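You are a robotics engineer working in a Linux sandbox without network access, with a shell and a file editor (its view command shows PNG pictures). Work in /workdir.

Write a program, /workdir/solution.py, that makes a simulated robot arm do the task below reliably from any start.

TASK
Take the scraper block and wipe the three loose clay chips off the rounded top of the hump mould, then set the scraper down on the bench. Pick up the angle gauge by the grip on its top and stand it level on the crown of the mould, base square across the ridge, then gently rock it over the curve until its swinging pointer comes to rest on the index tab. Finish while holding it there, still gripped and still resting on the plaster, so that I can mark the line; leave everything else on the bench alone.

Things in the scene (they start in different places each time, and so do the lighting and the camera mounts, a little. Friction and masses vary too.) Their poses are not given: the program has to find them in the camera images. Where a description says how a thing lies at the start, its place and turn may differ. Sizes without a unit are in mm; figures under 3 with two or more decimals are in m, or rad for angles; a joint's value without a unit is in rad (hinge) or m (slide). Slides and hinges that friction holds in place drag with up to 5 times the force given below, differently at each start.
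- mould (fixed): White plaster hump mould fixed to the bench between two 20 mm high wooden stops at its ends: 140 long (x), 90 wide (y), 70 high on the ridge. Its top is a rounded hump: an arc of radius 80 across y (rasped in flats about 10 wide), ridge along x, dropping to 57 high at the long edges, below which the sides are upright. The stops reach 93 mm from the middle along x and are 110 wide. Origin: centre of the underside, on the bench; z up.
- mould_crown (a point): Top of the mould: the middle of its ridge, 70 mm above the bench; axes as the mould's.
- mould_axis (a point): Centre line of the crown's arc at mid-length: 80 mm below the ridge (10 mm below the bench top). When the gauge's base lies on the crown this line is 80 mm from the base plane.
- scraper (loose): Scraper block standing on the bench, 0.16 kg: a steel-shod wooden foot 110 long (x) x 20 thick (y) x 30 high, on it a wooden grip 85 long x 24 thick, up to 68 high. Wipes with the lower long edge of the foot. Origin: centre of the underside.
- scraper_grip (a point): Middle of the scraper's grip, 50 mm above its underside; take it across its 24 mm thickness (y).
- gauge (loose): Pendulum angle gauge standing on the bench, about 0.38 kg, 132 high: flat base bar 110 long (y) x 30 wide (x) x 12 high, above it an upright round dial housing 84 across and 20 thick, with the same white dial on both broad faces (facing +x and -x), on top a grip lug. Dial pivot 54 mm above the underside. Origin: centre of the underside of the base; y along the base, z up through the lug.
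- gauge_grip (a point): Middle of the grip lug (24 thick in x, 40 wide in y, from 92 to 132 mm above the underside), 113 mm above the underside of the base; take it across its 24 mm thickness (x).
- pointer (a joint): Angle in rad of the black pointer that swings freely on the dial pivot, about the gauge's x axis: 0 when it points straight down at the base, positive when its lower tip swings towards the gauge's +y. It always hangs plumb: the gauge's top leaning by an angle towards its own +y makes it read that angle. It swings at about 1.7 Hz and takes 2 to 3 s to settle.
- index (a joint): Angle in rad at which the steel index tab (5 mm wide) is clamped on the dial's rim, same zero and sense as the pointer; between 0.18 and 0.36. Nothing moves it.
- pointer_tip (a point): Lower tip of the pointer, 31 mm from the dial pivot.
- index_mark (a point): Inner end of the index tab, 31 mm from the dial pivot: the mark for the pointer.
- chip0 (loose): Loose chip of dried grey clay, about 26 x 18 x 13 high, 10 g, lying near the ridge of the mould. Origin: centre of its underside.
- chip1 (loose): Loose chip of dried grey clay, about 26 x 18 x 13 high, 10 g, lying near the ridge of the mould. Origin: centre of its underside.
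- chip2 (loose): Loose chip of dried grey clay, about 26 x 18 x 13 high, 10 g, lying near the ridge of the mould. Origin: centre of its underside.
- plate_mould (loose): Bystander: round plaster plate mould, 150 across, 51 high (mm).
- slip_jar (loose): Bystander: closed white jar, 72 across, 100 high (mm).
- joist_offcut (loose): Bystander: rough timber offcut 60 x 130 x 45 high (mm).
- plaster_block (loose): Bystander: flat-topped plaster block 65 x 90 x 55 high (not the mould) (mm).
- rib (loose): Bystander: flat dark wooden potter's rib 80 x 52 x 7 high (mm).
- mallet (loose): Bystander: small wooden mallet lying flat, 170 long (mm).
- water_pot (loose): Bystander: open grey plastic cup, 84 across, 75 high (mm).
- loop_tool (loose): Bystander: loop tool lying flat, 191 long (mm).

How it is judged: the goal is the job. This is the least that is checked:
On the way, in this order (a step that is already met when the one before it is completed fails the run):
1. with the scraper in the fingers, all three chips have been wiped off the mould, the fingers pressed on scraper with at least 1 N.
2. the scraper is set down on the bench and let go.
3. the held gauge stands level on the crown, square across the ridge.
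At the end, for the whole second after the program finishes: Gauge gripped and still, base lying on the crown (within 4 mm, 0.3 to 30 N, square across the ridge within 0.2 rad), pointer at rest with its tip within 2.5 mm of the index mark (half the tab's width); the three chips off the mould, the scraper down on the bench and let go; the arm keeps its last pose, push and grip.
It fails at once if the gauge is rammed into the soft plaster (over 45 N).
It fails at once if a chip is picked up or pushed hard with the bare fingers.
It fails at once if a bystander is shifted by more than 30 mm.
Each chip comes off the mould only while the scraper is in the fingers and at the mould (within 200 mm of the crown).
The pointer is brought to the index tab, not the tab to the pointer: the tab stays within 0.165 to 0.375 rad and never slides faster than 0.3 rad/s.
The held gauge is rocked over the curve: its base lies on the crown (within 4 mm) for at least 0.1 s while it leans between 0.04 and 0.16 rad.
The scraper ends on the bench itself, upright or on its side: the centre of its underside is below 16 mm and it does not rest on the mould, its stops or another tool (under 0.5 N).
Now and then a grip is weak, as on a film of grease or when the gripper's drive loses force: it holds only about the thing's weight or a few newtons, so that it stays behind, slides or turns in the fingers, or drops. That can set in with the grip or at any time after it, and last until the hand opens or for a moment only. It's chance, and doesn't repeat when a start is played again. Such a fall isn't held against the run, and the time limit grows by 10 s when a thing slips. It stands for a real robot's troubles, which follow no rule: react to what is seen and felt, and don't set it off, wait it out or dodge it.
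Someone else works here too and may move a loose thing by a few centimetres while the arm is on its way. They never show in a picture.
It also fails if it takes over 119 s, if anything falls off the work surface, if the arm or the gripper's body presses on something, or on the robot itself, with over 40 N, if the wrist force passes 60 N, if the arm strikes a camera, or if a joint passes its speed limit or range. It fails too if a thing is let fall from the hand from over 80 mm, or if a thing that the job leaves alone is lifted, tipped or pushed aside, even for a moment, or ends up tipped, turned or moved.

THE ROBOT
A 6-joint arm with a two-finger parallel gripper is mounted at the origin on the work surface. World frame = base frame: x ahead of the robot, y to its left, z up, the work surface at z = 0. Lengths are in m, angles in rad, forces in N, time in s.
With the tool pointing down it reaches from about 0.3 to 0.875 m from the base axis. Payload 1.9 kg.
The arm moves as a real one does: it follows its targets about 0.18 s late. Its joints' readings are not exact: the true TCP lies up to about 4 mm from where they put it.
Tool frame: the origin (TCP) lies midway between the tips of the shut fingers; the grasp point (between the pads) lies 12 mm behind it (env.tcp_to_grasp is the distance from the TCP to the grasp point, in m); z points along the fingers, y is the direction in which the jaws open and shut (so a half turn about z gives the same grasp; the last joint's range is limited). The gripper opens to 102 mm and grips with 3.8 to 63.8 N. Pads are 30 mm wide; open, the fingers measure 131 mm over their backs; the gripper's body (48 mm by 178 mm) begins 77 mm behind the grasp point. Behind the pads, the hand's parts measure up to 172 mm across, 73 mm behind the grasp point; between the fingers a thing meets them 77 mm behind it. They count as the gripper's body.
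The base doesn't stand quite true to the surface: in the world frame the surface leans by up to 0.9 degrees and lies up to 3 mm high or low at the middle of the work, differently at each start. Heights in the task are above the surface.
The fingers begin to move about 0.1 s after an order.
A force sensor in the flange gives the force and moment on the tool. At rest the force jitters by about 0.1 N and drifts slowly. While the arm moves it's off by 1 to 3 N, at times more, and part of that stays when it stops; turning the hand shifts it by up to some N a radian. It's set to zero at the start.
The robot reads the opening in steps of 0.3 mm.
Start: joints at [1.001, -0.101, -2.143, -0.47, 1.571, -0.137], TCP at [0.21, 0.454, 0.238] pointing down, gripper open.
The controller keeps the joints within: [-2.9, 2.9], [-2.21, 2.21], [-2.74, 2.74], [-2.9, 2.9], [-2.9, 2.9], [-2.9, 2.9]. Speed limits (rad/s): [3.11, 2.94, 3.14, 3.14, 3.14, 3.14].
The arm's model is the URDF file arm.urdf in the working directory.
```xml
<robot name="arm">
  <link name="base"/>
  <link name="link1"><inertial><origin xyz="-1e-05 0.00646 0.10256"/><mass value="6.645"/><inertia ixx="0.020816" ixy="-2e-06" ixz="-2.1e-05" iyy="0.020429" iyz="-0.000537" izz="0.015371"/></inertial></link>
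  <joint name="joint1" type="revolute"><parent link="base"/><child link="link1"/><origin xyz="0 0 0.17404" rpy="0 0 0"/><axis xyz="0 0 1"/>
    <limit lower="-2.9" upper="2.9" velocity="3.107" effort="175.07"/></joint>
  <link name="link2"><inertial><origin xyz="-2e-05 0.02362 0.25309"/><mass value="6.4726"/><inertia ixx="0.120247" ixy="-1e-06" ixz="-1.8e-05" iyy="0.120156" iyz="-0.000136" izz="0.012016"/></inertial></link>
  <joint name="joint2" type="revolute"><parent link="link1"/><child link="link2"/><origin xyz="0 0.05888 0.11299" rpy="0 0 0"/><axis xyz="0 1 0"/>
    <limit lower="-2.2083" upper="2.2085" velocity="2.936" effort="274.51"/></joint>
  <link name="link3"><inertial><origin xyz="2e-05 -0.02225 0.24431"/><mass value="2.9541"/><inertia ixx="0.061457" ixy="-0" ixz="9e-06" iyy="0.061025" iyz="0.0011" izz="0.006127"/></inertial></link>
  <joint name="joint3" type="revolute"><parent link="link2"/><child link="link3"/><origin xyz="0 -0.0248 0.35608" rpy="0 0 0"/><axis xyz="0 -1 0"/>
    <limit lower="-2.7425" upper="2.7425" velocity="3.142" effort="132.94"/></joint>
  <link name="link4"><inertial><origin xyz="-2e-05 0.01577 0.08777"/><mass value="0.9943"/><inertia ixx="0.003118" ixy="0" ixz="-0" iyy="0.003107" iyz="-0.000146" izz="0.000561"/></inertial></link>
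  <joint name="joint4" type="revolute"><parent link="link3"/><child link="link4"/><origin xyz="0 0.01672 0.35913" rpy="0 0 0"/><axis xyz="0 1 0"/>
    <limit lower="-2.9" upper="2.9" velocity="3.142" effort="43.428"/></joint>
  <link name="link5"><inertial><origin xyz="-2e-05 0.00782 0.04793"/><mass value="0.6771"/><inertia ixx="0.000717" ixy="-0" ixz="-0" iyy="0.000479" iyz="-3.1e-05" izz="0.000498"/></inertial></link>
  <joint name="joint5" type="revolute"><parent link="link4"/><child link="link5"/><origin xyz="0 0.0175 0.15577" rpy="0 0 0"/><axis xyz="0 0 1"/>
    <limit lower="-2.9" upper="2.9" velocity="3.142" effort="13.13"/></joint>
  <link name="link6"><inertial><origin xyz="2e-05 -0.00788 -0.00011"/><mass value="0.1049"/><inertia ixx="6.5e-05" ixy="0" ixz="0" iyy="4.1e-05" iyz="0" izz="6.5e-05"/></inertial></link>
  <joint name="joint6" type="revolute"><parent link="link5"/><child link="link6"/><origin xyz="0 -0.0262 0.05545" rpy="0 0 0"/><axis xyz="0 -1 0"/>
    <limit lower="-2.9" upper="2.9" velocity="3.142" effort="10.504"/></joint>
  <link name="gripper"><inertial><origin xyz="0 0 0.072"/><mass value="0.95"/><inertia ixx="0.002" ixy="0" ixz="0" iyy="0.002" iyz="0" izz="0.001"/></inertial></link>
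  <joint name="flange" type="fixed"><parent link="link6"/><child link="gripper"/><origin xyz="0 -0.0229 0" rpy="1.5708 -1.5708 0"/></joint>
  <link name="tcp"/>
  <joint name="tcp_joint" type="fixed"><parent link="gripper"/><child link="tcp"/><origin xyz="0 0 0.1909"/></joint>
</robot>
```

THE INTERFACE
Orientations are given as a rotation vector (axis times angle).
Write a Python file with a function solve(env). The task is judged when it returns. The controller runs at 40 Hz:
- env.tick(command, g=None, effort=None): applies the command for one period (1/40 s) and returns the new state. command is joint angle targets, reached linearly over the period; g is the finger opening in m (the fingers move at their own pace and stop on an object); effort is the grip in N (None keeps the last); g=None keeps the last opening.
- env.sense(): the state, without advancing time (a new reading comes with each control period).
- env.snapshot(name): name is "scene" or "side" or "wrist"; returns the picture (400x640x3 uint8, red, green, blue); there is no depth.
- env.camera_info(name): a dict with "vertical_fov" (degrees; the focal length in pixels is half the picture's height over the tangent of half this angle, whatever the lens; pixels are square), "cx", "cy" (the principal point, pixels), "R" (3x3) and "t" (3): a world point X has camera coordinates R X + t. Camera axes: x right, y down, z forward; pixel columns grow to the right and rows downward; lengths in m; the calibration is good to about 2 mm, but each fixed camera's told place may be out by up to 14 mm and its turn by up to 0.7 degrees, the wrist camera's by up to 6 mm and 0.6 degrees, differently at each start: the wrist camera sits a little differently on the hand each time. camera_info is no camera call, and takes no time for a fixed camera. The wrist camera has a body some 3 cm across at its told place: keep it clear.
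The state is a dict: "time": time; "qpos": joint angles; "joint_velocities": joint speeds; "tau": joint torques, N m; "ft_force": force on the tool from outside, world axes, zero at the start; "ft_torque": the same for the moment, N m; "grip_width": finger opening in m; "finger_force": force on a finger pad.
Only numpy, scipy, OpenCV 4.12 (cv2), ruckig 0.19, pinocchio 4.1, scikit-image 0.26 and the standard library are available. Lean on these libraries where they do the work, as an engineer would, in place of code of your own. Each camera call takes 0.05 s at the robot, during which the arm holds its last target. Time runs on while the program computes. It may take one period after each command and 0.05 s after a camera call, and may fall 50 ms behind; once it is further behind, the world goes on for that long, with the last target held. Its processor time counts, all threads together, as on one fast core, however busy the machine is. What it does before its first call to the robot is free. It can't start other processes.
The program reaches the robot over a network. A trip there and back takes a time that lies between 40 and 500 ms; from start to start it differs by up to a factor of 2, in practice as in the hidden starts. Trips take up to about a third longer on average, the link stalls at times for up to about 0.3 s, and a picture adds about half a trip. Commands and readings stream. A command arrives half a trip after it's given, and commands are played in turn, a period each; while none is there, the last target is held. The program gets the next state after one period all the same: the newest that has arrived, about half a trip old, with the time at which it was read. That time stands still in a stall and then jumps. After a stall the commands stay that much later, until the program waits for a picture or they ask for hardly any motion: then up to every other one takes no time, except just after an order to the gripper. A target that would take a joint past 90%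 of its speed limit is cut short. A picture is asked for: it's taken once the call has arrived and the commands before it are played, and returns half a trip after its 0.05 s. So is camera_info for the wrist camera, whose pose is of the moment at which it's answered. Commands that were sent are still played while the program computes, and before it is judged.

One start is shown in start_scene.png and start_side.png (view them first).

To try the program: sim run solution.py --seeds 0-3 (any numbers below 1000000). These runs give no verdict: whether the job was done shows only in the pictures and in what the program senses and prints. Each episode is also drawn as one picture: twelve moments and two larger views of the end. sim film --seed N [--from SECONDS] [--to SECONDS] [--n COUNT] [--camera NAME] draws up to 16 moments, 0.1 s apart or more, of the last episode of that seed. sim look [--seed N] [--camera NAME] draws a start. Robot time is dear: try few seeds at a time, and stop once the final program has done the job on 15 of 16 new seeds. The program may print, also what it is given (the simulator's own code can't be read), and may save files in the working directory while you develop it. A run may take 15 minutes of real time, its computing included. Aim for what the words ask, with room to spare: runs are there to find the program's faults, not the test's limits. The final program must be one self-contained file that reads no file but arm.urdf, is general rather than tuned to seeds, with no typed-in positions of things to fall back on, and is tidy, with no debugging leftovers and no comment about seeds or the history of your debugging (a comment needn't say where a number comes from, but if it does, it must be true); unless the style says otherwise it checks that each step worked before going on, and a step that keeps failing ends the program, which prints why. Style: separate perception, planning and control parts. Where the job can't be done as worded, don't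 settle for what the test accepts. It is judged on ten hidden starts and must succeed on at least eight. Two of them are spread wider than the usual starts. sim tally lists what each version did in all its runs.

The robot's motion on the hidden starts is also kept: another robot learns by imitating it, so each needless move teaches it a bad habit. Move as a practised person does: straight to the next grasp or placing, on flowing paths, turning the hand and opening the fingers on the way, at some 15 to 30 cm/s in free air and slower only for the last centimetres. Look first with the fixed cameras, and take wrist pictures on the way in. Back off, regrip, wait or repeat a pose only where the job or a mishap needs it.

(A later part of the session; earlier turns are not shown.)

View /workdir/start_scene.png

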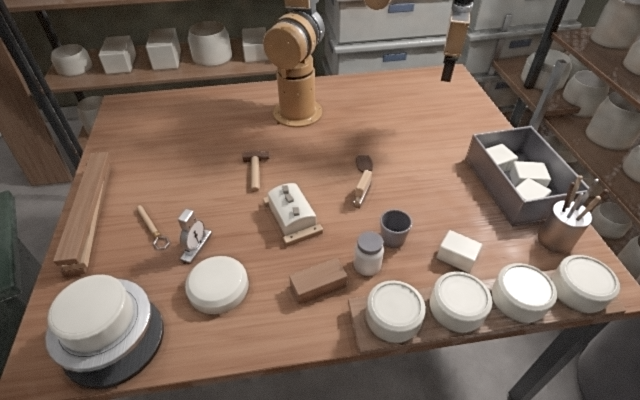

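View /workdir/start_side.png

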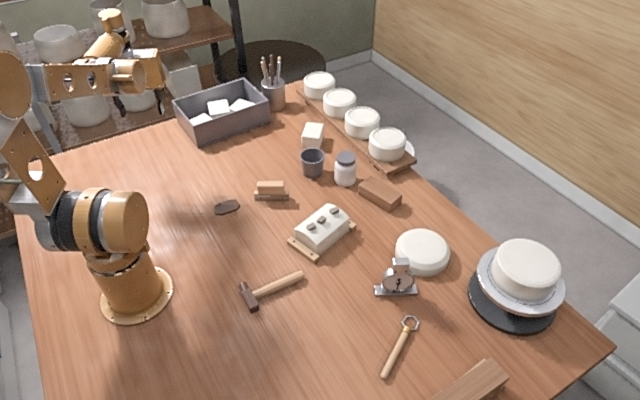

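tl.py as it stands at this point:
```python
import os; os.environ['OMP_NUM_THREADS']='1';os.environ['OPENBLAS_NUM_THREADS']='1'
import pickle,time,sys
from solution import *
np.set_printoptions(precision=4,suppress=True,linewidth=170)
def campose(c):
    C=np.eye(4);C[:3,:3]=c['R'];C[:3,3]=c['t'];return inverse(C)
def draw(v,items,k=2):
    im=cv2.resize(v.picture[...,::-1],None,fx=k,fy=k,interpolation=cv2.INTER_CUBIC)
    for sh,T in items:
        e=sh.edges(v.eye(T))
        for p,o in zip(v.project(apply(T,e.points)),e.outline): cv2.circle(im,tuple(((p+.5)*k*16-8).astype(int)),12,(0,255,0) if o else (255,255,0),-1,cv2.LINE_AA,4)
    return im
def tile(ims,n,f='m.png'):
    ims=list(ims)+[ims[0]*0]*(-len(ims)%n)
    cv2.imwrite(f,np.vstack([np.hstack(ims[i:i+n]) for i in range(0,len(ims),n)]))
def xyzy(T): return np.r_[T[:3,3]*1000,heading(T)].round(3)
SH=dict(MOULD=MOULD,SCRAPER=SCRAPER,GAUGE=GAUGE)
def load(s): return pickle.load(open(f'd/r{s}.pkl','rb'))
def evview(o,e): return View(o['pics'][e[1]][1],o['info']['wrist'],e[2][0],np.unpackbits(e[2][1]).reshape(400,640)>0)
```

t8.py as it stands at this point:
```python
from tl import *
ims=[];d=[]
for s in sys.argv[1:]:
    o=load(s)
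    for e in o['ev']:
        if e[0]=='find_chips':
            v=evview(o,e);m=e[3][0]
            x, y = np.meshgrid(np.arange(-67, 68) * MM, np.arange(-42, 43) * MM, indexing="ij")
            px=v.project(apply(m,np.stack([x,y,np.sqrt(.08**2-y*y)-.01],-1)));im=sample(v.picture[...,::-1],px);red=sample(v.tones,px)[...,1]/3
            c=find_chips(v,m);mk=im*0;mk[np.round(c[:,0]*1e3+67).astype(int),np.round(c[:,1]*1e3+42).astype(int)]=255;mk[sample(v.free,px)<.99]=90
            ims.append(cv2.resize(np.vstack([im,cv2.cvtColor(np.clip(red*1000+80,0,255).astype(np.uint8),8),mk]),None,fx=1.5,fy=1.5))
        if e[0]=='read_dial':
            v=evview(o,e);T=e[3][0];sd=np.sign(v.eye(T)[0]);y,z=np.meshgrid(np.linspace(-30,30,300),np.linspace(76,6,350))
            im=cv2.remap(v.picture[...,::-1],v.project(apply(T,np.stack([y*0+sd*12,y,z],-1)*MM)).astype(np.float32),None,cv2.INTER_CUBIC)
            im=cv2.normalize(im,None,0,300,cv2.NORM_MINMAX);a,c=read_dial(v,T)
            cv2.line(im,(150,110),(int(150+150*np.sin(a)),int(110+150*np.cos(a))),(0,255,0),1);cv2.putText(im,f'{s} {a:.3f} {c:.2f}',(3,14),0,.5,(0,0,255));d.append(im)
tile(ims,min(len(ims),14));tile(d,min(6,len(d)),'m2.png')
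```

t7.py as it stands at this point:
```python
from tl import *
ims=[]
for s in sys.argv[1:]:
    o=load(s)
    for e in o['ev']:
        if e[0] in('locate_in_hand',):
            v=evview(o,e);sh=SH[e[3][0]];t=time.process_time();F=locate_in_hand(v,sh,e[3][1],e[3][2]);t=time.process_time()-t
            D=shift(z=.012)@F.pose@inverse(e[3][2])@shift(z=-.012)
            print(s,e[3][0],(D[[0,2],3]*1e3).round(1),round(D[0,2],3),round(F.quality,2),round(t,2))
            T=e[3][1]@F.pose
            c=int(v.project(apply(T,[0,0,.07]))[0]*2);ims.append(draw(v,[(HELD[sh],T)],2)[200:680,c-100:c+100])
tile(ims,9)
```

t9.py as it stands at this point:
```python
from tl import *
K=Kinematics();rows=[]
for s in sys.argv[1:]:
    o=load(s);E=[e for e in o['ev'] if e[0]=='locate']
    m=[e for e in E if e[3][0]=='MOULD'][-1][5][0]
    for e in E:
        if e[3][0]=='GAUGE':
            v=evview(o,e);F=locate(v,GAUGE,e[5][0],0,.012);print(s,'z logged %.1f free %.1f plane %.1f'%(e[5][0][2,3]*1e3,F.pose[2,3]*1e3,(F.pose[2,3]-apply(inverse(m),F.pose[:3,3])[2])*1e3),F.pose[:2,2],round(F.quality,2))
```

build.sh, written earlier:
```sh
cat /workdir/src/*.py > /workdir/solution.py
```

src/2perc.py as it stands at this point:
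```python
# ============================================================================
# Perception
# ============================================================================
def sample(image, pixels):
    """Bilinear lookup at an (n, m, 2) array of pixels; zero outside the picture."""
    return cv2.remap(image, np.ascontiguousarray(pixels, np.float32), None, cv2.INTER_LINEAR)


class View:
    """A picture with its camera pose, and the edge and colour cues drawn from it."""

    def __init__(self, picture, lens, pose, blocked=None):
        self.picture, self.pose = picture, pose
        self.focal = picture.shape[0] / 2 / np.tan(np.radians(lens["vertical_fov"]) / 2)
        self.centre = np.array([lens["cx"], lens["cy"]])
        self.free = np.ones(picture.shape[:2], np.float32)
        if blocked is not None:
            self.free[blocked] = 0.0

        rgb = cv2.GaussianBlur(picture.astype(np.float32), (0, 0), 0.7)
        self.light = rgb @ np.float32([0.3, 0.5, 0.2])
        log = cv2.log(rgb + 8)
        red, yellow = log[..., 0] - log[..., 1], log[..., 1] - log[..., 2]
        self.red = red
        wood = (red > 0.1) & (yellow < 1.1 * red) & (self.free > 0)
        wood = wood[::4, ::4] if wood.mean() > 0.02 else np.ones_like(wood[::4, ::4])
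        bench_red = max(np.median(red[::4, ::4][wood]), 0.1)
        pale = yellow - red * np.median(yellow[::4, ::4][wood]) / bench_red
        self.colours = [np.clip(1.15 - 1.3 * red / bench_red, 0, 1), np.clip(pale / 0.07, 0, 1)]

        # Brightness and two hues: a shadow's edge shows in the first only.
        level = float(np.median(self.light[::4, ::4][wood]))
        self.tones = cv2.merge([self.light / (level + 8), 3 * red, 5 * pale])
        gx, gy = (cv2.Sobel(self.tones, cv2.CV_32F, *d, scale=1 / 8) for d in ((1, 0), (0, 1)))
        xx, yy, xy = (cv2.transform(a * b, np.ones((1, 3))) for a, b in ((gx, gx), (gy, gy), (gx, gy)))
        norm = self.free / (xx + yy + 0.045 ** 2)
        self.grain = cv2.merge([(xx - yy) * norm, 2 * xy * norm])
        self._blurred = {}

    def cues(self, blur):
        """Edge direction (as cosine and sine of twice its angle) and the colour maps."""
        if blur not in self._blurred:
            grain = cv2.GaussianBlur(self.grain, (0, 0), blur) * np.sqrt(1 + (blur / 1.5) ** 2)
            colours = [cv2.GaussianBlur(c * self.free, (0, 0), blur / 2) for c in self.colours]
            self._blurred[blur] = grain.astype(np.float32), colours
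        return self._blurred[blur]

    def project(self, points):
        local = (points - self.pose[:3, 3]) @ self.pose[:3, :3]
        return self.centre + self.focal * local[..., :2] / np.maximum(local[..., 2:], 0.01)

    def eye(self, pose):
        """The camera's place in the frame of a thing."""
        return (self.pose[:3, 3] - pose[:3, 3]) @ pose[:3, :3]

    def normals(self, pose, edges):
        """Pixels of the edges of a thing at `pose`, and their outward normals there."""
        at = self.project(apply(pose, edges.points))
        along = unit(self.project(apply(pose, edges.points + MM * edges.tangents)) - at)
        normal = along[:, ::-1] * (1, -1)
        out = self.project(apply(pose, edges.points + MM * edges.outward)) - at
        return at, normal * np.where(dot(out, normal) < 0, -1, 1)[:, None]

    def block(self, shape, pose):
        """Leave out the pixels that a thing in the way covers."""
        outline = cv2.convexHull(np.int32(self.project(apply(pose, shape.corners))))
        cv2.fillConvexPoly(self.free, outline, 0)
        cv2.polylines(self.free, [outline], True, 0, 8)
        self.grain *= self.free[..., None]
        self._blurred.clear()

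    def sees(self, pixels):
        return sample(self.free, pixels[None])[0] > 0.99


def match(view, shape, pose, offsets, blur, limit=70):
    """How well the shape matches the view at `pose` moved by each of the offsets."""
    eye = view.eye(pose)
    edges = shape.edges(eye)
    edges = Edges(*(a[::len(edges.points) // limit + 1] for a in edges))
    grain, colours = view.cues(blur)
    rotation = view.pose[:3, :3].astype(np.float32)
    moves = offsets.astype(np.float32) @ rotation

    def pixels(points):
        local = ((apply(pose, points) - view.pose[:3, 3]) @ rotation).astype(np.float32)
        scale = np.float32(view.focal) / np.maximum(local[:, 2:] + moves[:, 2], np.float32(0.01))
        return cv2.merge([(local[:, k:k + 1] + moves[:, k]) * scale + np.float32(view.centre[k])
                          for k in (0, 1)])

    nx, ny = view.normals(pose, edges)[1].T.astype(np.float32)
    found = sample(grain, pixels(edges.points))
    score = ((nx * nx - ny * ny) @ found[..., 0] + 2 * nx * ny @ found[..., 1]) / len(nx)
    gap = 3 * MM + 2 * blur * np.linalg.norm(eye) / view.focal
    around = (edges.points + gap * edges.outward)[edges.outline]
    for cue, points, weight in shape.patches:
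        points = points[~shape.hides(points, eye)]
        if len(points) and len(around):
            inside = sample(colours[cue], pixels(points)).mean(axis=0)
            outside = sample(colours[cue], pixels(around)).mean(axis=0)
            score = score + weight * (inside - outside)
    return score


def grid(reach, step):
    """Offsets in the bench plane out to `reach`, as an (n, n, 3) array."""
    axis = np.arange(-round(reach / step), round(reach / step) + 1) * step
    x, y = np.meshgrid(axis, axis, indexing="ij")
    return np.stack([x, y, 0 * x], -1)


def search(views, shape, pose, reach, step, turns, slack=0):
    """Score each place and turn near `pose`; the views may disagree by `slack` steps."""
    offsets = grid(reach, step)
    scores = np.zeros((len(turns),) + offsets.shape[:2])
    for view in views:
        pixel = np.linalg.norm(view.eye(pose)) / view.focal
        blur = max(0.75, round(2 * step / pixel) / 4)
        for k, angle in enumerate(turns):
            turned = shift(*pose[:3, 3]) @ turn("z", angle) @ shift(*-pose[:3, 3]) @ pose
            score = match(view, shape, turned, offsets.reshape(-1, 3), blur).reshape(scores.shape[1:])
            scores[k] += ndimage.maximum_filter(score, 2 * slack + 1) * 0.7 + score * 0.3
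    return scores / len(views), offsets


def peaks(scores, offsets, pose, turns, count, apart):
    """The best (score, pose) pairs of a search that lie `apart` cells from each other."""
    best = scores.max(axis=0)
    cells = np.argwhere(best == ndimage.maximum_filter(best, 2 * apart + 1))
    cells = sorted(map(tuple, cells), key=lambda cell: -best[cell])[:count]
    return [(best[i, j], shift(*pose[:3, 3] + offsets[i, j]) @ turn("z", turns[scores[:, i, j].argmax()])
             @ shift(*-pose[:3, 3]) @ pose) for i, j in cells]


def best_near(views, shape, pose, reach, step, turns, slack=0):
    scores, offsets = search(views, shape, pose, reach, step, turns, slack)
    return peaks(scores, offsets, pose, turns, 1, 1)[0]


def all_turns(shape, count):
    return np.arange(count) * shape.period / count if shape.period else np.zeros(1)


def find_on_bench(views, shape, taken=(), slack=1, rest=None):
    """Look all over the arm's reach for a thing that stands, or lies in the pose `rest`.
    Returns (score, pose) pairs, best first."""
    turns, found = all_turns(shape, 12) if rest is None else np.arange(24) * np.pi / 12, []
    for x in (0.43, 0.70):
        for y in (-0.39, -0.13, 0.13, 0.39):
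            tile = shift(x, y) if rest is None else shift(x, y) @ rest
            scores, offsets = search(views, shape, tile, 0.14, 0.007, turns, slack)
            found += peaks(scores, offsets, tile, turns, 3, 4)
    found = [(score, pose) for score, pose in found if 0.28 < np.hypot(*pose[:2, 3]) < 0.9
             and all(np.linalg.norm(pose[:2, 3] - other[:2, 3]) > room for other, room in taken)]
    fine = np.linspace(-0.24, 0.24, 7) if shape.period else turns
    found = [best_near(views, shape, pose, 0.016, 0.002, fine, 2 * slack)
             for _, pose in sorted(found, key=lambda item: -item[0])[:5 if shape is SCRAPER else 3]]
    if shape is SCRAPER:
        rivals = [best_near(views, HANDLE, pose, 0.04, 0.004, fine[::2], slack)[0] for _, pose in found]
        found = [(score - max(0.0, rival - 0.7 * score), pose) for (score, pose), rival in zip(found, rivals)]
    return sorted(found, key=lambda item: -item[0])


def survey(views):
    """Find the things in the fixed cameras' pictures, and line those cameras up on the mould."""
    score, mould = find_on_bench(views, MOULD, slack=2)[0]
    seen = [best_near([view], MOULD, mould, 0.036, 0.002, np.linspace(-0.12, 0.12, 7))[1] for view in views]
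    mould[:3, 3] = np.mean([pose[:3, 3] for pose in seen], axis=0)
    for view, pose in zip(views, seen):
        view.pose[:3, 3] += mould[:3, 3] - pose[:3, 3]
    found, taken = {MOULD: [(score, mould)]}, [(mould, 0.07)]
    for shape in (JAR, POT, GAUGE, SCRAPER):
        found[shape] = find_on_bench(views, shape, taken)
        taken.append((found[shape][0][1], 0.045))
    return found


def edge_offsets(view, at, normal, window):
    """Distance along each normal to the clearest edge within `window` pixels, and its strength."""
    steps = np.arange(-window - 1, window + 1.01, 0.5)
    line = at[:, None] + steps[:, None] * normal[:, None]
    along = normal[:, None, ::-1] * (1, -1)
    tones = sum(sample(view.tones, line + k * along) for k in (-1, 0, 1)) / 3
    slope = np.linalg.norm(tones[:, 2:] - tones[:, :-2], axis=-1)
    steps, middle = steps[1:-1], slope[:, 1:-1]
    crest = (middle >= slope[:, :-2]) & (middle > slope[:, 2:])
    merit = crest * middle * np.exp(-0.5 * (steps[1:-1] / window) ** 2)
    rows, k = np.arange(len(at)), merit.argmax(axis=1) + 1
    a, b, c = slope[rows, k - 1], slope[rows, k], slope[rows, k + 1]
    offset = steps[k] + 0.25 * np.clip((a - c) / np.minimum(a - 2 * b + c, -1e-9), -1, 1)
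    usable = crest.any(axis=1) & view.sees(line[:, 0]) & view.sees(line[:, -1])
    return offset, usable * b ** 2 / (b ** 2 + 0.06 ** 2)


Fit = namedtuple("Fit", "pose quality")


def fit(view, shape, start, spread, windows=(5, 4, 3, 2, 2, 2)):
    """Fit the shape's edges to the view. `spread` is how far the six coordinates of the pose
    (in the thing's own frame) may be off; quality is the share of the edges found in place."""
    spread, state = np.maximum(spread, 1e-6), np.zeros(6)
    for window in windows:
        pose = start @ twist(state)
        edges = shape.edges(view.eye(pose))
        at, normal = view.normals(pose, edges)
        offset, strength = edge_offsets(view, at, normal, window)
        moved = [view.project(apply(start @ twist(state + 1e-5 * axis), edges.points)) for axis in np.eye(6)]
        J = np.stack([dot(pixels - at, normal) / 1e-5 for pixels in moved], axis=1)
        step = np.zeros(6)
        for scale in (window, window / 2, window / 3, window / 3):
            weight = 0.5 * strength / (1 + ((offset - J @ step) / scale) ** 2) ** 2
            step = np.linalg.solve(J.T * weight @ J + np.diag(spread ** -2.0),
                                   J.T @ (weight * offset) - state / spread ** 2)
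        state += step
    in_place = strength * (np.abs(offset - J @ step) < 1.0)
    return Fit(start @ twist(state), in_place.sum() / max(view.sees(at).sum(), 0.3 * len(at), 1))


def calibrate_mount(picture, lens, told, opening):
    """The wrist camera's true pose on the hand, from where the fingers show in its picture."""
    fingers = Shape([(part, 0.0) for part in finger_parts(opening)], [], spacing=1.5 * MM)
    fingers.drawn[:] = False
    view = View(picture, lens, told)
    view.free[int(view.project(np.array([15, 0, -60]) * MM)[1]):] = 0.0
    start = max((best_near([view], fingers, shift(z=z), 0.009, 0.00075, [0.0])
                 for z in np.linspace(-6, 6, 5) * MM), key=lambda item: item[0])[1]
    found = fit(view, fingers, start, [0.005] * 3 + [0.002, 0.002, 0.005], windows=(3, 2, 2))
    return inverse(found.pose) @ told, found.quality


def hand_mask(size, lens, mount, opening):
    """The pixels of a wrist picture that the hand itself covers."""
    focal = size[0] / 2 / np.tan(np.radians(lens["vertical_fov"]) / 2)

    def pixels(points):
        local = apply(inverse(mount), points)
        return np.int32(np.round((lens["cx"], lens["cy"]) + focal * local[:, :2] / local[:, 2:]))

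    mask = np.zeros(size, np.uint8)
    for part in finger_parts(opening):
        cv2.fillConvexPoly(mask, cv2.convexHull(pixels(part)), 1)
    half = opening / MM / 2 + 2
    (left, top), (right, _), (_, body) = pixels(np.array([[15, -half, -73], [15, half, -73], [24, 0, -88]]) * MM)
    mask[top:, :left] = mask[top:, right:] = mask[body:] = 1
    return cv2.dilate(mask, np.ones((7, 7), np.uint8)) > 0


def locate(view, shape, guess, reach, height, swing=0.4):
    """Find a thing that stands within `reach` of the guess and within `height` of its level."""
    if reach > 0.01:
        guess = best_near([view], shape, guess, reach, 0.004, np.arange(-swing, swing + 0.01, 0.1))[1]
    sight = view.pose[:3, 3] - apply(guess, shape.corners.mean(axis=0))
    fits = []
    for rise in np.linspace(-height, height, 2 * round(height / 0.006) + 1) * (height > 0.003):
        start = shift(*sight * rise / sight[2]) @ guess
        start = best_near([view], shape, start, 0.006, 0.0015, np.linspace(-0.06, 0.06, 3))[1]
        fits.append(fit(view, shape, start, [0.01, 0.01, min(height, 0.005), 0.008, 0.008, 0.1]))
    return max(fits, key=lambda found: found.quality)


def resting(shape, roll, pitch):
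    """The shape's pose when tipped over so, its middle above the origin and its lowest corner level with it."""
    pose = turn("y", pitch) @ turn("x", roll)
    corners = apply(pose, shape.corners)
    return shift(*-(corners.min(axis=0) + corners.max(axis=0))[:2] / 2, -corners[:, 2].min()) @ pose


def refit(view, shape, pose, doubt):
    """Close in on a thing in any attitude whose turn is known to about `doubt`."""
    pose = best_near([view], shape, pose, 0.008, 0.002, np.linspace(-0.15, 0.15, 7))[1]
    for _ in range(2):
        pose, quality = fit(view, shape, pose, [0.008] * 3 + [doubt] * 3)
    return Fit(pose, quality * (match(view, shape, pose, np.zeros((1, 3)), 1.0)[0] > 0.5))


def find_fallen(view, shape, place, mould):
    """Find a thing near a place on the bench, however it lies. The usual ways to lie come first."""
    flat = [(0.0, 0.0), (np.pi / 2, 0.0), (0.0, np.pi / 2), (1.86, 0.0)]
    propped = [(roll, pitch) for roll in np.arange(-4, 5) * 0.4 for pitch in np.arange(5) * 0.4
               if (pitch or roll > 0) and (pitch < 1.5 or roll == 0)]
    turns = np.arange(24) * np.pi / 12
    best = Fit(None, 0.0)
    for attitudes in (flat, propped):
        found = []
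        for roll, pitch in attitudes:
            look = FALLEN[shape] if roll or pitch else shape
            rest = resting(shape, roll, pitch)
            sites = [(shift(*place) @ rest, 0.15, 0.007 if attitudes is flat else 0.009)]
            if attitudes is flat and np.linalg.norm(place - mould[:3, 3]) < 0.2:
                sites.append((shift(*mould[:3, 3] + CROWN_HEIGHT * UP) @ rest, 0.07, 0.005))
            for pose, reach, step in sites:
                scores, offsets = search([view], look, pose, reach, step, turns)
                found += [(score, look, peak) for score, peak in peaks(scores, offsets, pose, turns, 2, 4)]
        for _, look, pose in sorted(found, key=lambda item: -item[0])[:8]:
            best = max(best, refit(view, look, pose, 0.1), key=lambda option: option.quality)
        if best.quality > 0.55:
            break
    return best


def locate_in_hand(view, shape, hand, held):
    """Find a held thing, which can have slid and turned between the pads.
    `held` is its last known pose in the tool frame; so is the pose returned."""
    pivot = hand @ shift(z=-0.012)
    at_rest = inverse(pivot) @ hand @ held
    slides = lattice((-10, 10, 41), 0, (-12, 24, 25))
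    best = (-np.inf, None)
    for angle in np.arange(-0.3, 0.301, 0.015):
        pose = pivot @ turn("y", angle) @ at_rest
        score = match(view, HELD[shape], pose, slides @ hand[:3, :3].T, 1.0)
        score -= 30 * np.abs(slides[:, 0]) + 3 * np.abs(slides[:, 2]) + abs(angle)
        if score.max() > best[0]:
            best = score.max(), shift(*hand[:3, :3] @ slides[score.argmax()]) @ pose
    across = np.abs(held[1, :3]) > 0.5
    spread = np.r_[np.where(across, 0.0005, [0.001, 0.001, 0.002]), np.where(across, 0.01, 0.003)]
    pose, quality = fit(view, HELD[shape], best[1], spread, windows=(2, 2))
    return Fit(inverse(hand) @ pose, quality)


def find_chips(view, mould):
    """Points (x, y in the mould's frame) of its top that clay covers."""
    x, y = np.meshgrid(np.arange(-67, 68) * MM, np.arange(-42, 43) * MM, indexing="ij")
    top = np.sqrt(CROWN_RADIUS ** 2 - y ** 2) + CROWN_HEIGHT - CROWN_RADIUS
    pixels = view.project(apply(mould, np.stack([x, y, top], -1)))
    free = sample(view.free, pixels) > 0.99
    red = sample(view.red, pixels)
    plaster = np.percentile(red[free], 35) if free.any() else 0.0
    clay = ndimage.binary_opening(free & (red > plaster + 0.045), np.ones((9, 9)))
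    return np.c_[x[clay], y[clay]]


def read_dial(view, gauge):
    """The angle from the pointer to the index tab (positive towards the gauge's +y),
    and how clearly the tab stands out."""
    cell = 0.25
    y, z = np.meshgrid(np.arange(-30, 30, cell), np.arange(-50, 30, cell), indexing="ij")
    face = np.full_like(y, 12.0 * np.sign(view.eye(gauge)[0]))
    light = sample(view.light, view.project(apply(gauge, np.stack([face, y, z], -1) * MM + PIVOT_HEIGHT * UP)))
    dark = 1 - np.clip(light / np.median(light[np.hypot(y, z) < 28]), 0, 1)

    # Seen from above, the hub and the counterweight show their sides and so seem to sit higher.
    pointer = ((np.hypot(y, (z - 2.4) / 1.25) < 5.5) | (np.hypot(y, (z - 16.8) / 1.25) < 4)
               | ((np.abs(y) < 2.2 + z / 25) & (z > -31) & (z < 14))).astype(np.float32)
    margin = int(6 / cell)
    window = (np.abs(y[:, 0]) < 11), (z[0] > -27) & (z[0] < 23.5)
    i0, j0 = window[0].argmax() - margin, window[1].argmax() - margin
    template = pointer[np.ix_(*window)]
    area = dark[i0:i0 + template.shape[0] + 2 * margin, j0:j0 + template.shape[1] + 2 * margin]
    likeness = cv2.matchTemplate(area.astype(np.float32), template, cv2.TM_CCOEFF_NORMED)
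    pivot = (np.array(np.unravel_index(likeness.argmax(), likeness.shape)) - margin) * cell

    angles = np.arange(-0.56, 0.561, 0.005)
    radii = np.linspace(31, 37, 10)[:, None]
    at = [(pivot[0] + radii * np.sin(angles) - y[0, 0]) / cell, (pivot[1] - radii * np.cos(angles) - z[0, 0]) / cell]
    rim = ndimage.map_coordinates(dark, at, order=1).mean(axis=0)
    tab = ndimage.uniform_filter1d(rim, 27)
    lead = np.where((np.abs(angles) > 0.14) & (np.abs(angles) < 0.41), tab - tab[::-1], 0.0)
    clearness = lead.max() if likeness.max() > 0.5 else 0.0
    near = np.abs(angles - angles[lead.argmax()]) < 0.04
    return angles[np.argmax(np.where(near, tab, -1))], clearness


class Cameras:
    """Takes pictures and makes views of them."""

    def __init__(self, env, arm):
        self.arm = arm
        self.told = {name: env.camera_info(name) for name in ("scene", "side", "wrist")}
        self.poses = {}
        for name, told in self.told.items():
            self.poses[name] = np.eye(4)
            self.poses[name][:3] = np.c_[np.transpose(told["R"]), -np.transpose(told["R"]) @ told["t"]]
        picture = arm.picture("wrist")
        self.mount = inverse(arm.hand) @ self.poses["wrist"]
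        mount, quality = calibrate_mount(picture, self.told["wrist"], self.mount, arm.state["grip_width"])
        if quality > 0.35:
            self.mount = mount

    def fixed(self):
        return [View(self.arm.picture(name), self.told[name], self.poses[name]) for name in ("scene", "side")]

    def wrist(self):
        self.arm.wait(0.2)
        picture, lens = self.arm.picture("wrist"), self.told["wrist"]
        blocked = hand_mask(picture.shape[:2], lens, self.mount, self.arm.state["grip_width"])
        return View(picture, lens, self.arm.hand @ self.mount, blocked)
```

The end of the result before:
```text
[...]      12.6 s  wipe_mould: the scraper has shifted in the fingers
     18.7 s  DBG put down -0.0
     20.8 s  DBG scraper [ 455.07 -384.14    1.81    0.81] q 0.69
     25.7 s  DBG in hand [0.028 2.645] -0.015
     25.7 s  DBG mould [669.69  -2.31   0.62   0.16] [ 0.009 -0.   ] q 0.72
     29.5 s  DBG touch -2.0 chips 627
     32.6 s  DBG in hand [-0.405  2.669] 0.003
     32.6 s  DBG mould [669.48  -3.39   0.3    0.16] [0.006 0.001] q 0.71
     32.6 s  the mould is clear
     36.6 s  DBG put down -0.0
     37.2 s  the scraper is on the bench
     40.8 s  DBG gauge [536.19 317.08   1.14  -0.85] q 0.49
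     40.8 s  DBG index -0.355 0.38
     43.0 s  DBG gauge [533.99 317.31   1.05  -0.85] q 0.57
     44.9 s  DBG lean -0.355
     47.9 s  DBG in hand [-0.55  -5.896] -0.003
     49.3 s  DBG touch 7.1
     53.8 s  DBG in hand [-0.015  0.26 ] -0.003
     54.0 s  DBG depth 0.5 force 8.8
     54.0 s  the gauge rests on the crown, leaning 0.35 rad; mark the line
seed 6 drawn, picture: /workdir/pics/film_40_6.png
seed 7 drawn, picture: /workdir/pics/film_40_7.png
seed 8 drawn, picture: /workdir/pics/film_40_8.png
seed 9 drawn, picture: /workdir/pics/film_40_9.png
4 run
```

```bash
cd /workdir; cat > t10.py <<'E'
from tl import *
ims=[]
for s in sys.argv[1:]:
    o=load(s)
    for e in o['ev']:
        if e[0]=='locate' and e[3][0]=='SCRAPER':
            v=evview(o,e);T=e[5][0];F=locate(v,SCRAPER,*e[3][1:],**e[4]);T=F.pose
            sight=v.pose[:3,3]-apply(T,[0,0,.04]);out=[]
            for z in np.arange(-15,16,3)*MM:
                st=shift(*sight*(z-T[2,3])/sight[2])@T;st=best_near([v],SCRAPER,st,.004,.001,[0])[1];f=fit(v,SCRAPER,st,[.01,.01,0,.008,.008,.1],(3,2,2));out.append(f.quality)
            print(s,xyzy(T),round(F.quality,2),np.round(out,2))
            c=int(v.project(apply(T,[0,0,.05]))[0]*3);ims.append(draw(v,[(SCRAPER,T)],3)[150:900,c-100:c+100])
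tile(ims,min(len(ims),10))
E
python t10.py 0 1 2 3 4 5 6 7 8 9; python -c "
from tl import *
L=load(7)['log']
for c,*_ in L[-80::10]+L[-1:]:print(c)
"; cp m.png m3.png; python t8.py 6 8 9
```

View /workdir/m3.png

View /workdir/m.png

```text
0 [481.372 393.902  13.21   -0.714] 0.76 [0.4  0.4  0.29 0.48 0.4  0.5  0.53 0.55 0.56 0.71 0.71]
1 [ 472.494 -269.272    8.388    1.709] 0.61 [0.43 0.44 0.49 0.45 0.45 0.43 0.59 0.59 0.63 0.61 0.6 ]
2 [ 523.623 -267.165    0.955   -0.187] 0.73 [0.64 0.63 0.65 0.58 0.61 0.67 0.7  0.67 0.65 0.63 0.53]
3 [412.817 429.992  -0.282   0.847] 0.74 [0.42 0.54 0.65 0.73 0.7  0.73 0.68 0.73 0.66 0.61 0.51]
4 [ 639.184 -320.744    6.175    0.558] 0.82 [0.7  0.75 0.77 0.79 0.81 0.66 0.73 0.82 0.8  0.76 0.74]
5 [584.969 210.124   6.003   1.94 ] 0.82 [0.51 0.5  0.46 0.58 0.68 0.74 0.76 0.82 0.76 0.76 0.7 ]
6 [602.545 362.364  10.853   1.667] 0.7 [0.56 0.6  0.59 0.56 0.55 0.54 0.54 0.57 0.71 0.72 0.7 ]
7 [674.482 234.536   5.129   1.315] 0.67 [0.57 0.6  0.58 0.54 0.54 0.58 0.63 0.68 0.69 0.71 0.64]
8 [ 520.028 -349.542  -13.896   -0.7  ] 0.53 [0.52 0.48 0.48 0.43 0.43 0.54 0.62 0.52 0.47 0.5  0.42]
8 [ 521.077 -350.416    2.468   -0.705] 0.72 [0.66 0.54 0.6  0.57 0.62 0.64 0.72 0.59 0.64 0.57 0.56]
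9 [ 454.885 -384.035    5.814    0.806] 0.56 [0.39 0.4  0.52 0.45 0.48 0.53 0.56 0.56 0.56 0.32 0.34]
9 [ 455.067 -384.137    1.81     0.812] 0.69 [0.6  0.6  0.45 0.46 0.52 0.65 0.67 0.63 0.64 0.57 0.52]
[ 0.2389  0.7739 -1.5949 -0.798   1.5708 -1.076 ]
[ 0.2389  0.7392 -1.594  -0.7624  1.5708 -1.076 ]
[ 0.2374  0.6663 -1.5942 -0.6907  1.5695 -1.0754]
[ 0.214   0.574  -1.7368 -0.756   1.5498 -1.0671]
[ 0.166   0.4389 -1.9684 -0.8814  1.5174 -1.0604]
[ 0.1058  0.3093 -2.1821 -0.9991  1.4885 -1.0664]
[ 0.0293  0.1839 -2.3796 -1.11    1.4655 -1.0896]
[-0.0702  0.0608 -2.5624 -1.2152  1.4519 -1.1363]
[-0.1875 -0.0493 -2.714  -1.3041  1.4525 -1.2056]
```

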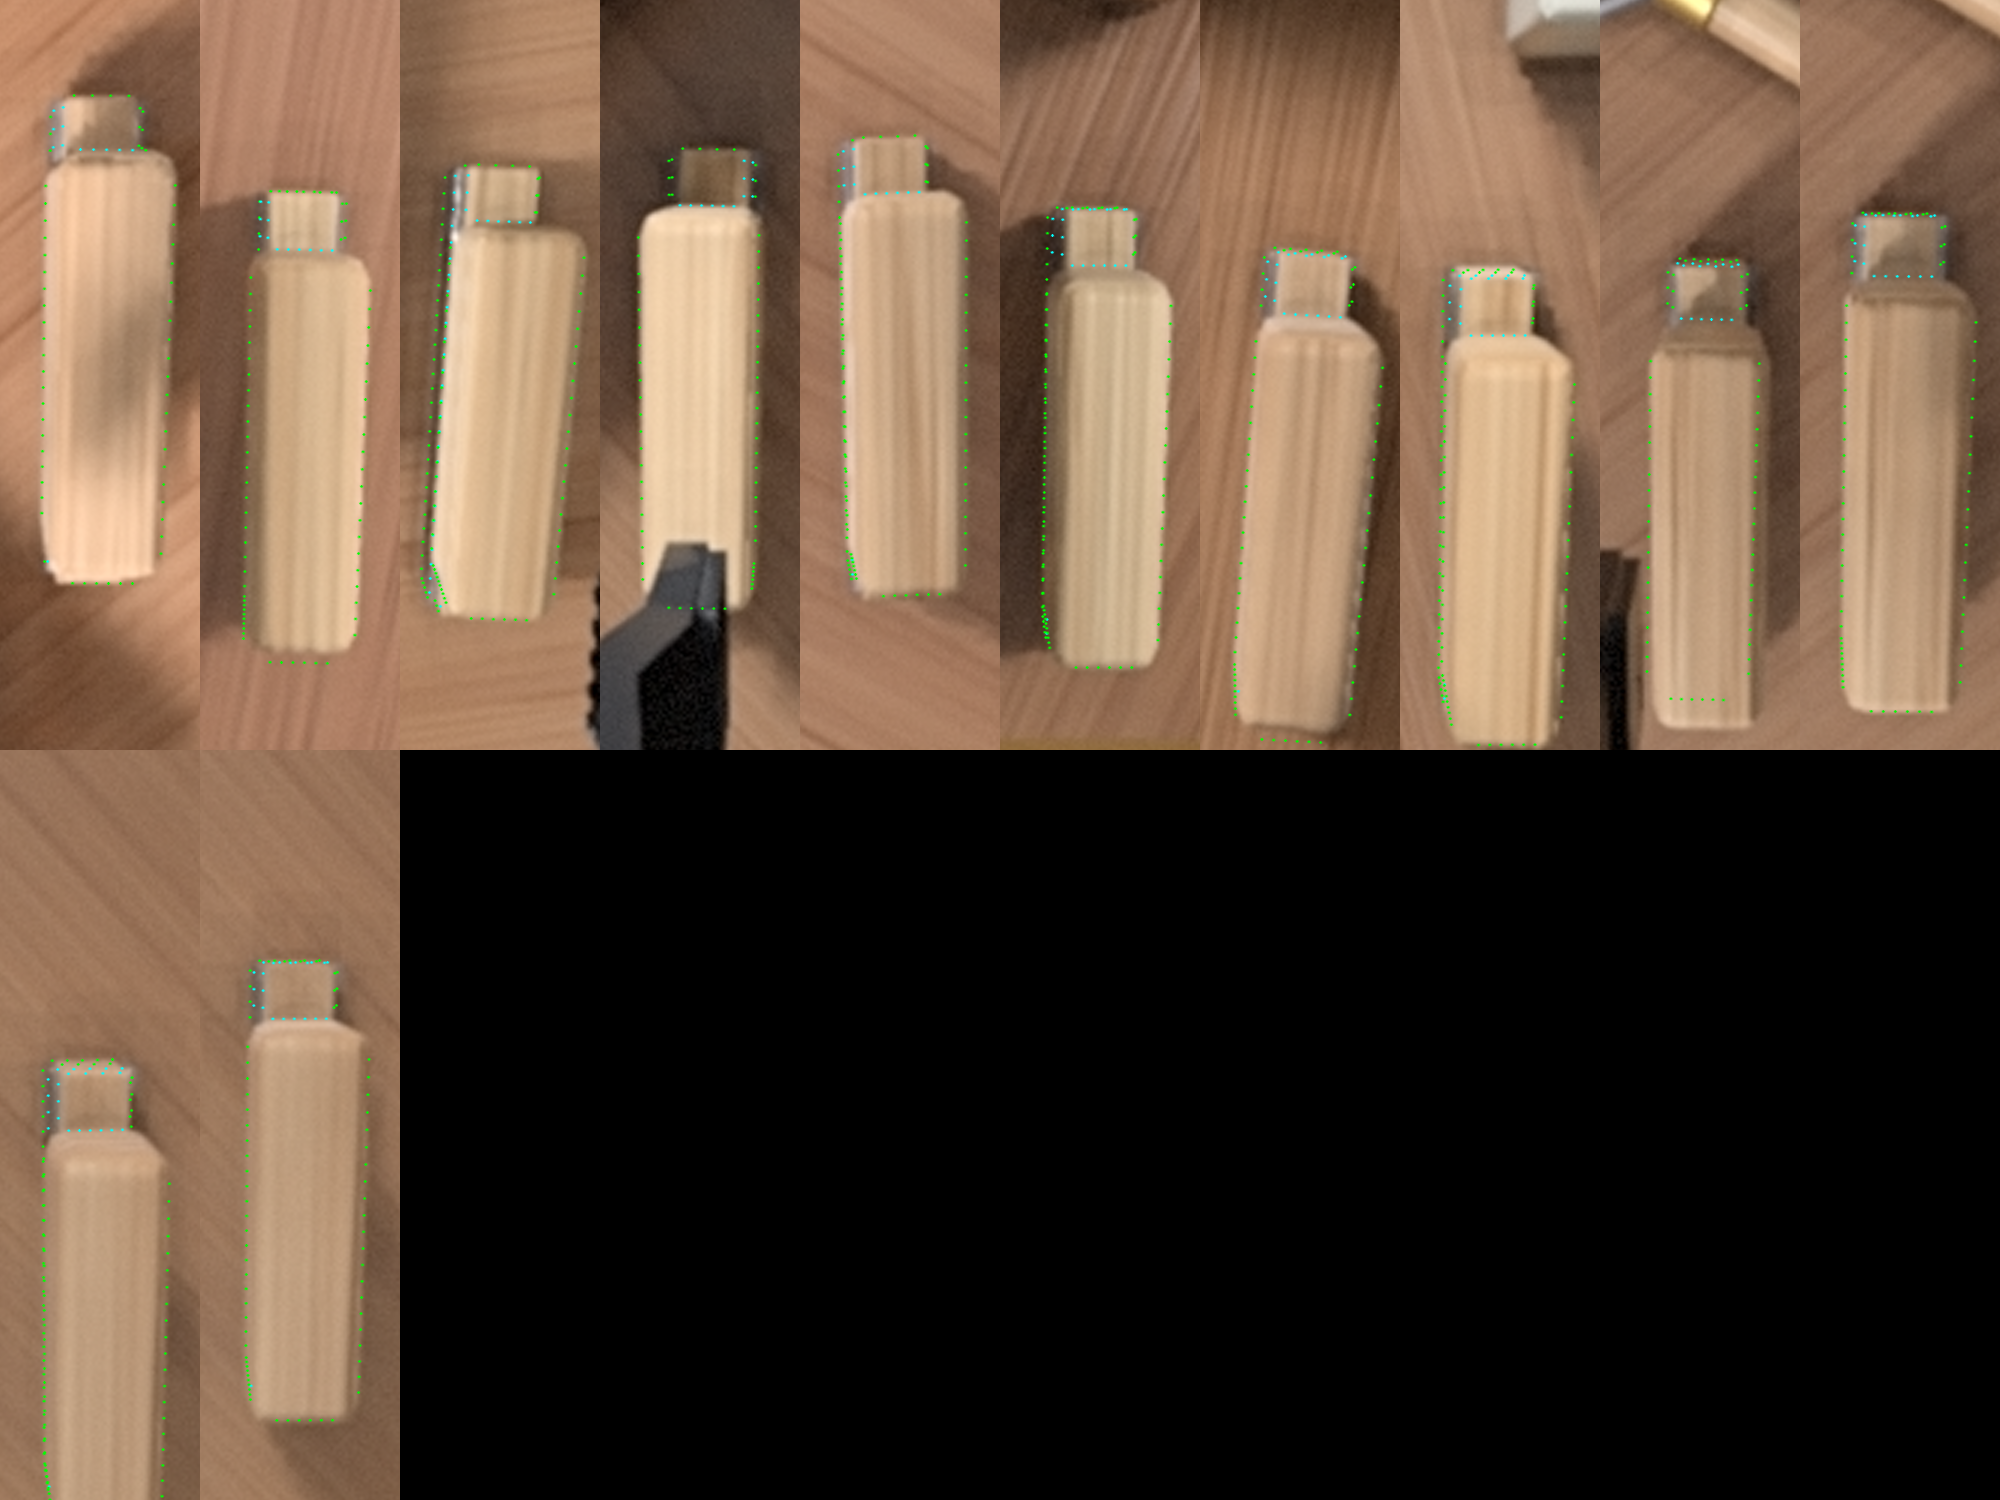

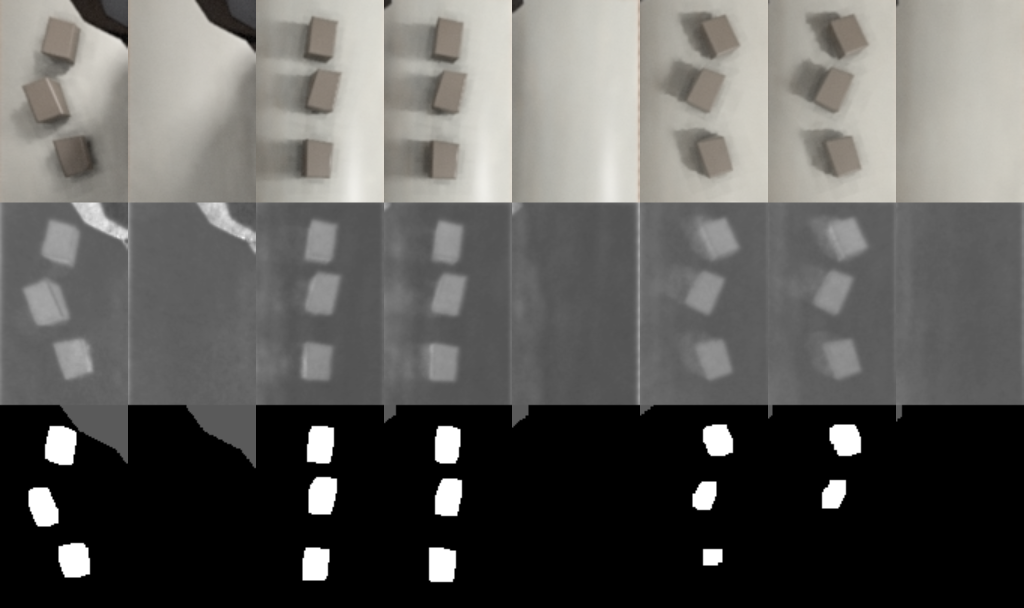

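```bash
cd /workdir; python - <<'E'
p='src/2perc.py';s=open(p).read()
s=s.replace('''        offset, strength = edge_offsets(view, at, normal, window)
''','''        offset, strength = edge_offsets(view, at, normal, window)
        seen = view.sees(at)
        alike = ((normal @ normal[seen].T) ** 8).sum(axis=1) + 0.05 * len(at)
        share = np.sqrt(1 / alike) if shape is not SCRAPER else 1 / alike
        share = 1 / alike  # the few edges across a long thing count as much as the many along it
        share /= share.mean()
''').replace("        share = np.sqrt(1 / alike) if shape is not SCRAPER else 1 / alike\n","")
s=s.replace("weight = 0.5 * strength /","weight = 0.5 * share * strength /").replace("in_place = strength *","in_place = share * strength *").replace("max(view.sees(at).sum(), 0.3 * len(at), 1)","max(share[seen].sum(), 0.3 * len(at))")
s=s.replace("    return max(fits, key=lambda found: found.quality)","    return max(fits, key=lambda found: found.quality - 5 * abs(found.pose[2, 3] - guess[2, 3]))")
open(p,'w').write(s)
E
sh build.sh; python t10.py 0 1 2 3 4 5 6 7 8 9; python t7.py 0 1 2 3 4 5 6 7 8 9; python t9.py 0 1 2 3 4 5 6 8 9; cat > t11.py <<'E'
from tl import *
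K=Kinematics()
for s,tm in[(2,6.2),(3,4.4),(8,6.6),(9,6.7)]:
    o=load(s);T=[e for e in o['ev'] if e[0]=='locate'][0];r=min((l[3] for l in o['log']),key=lambda r:abs(r['time']-tm));d=K.hand(r['qpos'])[:3,3]-T[3][1][:3,3];print(s,r['time'],d,np.linalg.norm(d))
for s in range(10):
    o=load(s);out=[]
    for e in o['ev']:
        if e[0]=='find_chips':
            v=evview(o,e);m=e[3][0]
            x, y = np.meshgrid(np.arange(-67, 68) * MM, np.arange(-42, 43) * MM, indexing="ij")
            px=v.project(apply(m,np.stack([x,y,np.sqrt(.08**2-y*y)-.01],-1)));fr=sample(v.free,px)>.99;r=sample(v.red,px);r=(r-np.percentile(r[fr],35))*fr
            r=ndimage.grey_erosion(r,size=(9,9),mode='constant',cval=0);out.append([round(float(r[a:a+45].max()),3) for a in(0,45,90)])
    print(s,out)
E
python t11.py
```

```text
0 [481.272 393.888  12.772  -0.71 ] 0.73 [0.35 0.35 0.37 0.36 0.45 0.48 0.53 0.55 0.55 0.7  0.64]
1 [ 472.677 -269.268    2.809    1.702] 0.63 [0.41 0.4  0.45 0.47 0.47 0.51 0.63 0.57 0.61 0.6  0.59]
2 [ 523.275 -267.275   -0.033   -0.188] 0.7 [0.59 0.58 0.59 0.58 0.59 0.7  0.64 0.55 0.54 0.54 0.5 ]
3 [412.864 429.961  -0.036   0.847] 0.79 [0.55 0.63 0.75 0.8  0.78 0.8  0.78 0.79 0.75 0.71 0.63]
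4 [ 639.229 -320.848    4.616    0.558] 0.81 [0.6  0.66 0.67 0.7  0.72 0.62 0.72 0.78 0.76 0.69 0.67]
5 [585.006 210.151   5.998   1.94 ] 0.81 [0.56 0.5  0.5  0.53 0.59 0.65 0.72 0.81 0.71 0.72 0.73]
6 [602.507 362.463  13.197   1.668] 0.64 [0.4  0.55 0.56 0.55 0.52 0.48 0.57 0.52 0.66 0.65 0.64]
7 [674.348 234.887   6.223   1.314] 0.6 [0.46 0.53 0.46 0.49 0.47 0.55 0.55 0.63 0.59 0.62 0.58]
8 [ 520.059 -350.002    0.992   -0.723] 0.49 [0.52 0.48 0.38 0.43 0.45 0.42 0.58 0.54 0.5  0.5  0.42]
8 [ 521.115 -350.421    2.903   -0.704] 0.74 [0.63 0.55 0.57 0.61 0.64 0.65 0.73 0.6  0.63 0.59 0.56]
9 [ 454.757 -384.505    2.562    0.804] 0.53 [0.37 0.39 0.43 0.48 0.47 0.52 0.52 0.53 0.53 0.36 0.38]
9 [ 455.088 -384.144    1.694    0.812] 0.73 [0.58 0.58 0.47 0.48 0.55 0.69 0.69 0.64 0.66 0.6  0.56]
0 SCRAPER [-0.   0.2] -0.004 0.48 0.08
0 SCRAPER [ 0.  -0.2] -0.005 0.51 0.08
0 SCRAPER [-0.5  3.4] 0.002 0.6 0.08
0 GAUGE [0.1 2.9] -0.001 0.66 0.05
0 GAUGE [-0.1  8.8] 0.0 0.63 0.05
0 GAUGE [-0.   7.6] -0.003 0.56 0.05
1 SCRAPER [1.3 0.9] -0.019 0.39 0.08
1 SCRAPER [0.4 4.6] 0.005 0.51 0.08
1 SCRAPER [0.5 4.1] 0.006 0.51 0.08
1 GAUGE [0.1 1.6] -0.002 0.64 0.05
1 GAUGE [-0.1  1.5] -0.002 0.59 0.05
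1 GAUGE [-0.4  4.6] -0.003 0.6 0.05
2 SCRAPER [-1.3  1.7] -0.026 0.63 0.08
2 SCRAPER [-1.2  0.2] -0.03 0.58 0.08
2 SCRAPER [-1.5  3.8] -0.001 0.58 0.08
2 GAUGE [0.1 1.5] -0.001 0.56 0.05
2 GAUGE [-0.   1.3] 0.001 0.68 0.05
2 GAUGE [-0.3  1.3] 0.001 0.61 0.05
3 SCRAPER [-2.   0.5] -0.002 0.67 0.08
3 SCRAPER [-2.   0.1] -0.003 0.63 0.09
3 GAUGE [-1.3  1.5] 0.013 0.76 0.05
3 GAUGE [-0.1 -0.1] -0.0 0.72 0.05
4 SCRAPER [-0.7  2.9] -0.02 0.48 0.08
4 SCRAPER [-0.7  1.1] -0.034 0.7 0.09
4 GAUGE [-1.4  0. ] -0.003 0.6 0.05
4 GAUGE [-0.  -1.4] -0.017 0.68 0.05
5 SCRAPER [0.8 1.4] 0.002 0.57 0.08
5 SCRAPER [0.8 1.5] 0.002 0.61 0.08
5 GAUGE [-0.1 -0.1] -0.001 0.65 0.05
5 GAUGE [-0.1  0.1] -0.003 0.64 0.05
6 SCRAPER [-0.9  4.6] -0.002 0.53 0.08
6 SCRAPER [-1.2  6.2] -0.003 0.52 0.08
6 GAUGE [-0.8 -3.1] -0.001 0.65 0.05
6 GAUGE [-0.6 -1. ] -0.007 0.61 0.05
7 SCRAPER [0.3 0.4] -0.003 0.49 0.08
7 SCRAPER [0.2 0.7] -0.004 0.49 0.09
8 SCRAPER [ -0.1 -12.1] -0.014 0.51 0.08
8 SCRAPER [-0.1  1.7] -0.019 0.6 0.08
8 SCRAPER [0.  1.9] -0.018 0.68 0.08
8 GAUGE [-0.1  0. ] -0.002 0.71 0.05
8 GAUGE [0.2 0.3] -0.006 0.66 0.05
9 SCRAPER [ 0.1 13.8] -0.001 0.42 0.08
9 SCRAPER [0.  2.6] -0.015 0.56 0.08
9 SCRAPER [-0.4  2.7] 0.002 0.52 0.08
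9 GAUGE [-0.6 -5.9] -0.003 0.64 0.05
9 GAUGE [-0.   0.3] -0.003 0.67 0.06
0 z logged 5.9 free 3.4 plane 4.1 [ 0.0013 -0.0003] 0.49
0 z logged 5.5 free 4.4 plane 4.1 [ 0.0145 -0.019 ] 0.7
1 z logged 2.8 free 2.6 plane -0.8 [0.0076 0.0069] 0.53
1 z logged 2.7 free 1.3 plane -0.7 [0.0255 0.0104] 0.69
2 z logged 4.8 free 5.2 plane 1.5 [ 0.0009 -0.009 ] 0.48
2 z logged 4.9 free 7.7 plane 1.5 [ 0.0172 -0.011 ] 0.66
3 z logged 3.1 free 2.8 plane -0.6 [-0.0117 -0.0045] 0.49
3 z logged 3.1 free -0.3 plane -0.6 [-0.0112  0.0116] 0.7
4 z logged 6.5 free 6.0 plane 5.6 [ 0.011  -0.0041] 0.57
4 z logged 6.3 free 5.6 plane 5.6 [0.0091 0.0029] 0.75
5 z logged 1.9 free 3.1 plane 3.6 [-0.0027 -0.0056] 0.46
5 z logged 1.9 free -0.9 plane 3.6 [ 0.0116 -0.0153] 0.64
6 z logged 4.4 free 4.9 plane 0.9 [-0.0004  0.0005] 0.48
6 z logged 3.9 free 4.9 plane 0.9 [0.0125 0.0021] 0.66
8 z logged 3.4 free 3.5 plane -3.8 [-0.0032 -0.0031] 0.45
8 z logged 2.6 free -1.1 plane -3.8 [0.0136 0.0129] 0.77
9 z logged 1.1 free -1.0 plane 0.7 [0.0069 0.009 ] 0.5
9 z logged 1.0 free -0.6 plane 0.7 [-0.0061  0.0104] 0.68
2 6.1917 [-0.063   0.1219  0.1441] 0.19898586590086456
3 4.4083 [-0.1964  0.0512  0.2249] 0.3029180967502564
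8 6.6 [-0.0527  0.1267  0.1383] 0.19487369422710146
9 6.6917 [-0.0456  0.1171  0.1387] 0.1872067674113868
0 [[0.067, 0.062, 0.061], [0.003, 0.007, 0.005]]
1 [[0.06, 0.058, 0.058], [0.003, 0.003, 0.007]]
2 [[0.064, 0.063, 0.059], [0.01, 0.012, 0.007]]
3 [[0.063, 0.063, 0.058], [0.004, 0.004, 0.001]]
4 [[0.05, 0.052, 0.053], [0.018, 0.019, 0.01]]
5 [[0.065, 0.064, 0.065], [0.005, 0.006, 0.002]]
6 [[0.06, 0.062, 0.062], [0.004, 0.004, 0.004]]
7 [[0.068, 0.061, 0.06], [0.004, 0.005, 0.007]]
8 [[0.06, 0.058, 0.051], [0.062, 0.058, 0.055], [0.012, 0.013, 0.009]]
9 [[0.056, 0.048, 0.046], [0.059, 0.047, 0.044], [0.01, 0.01, 0.012]]
```

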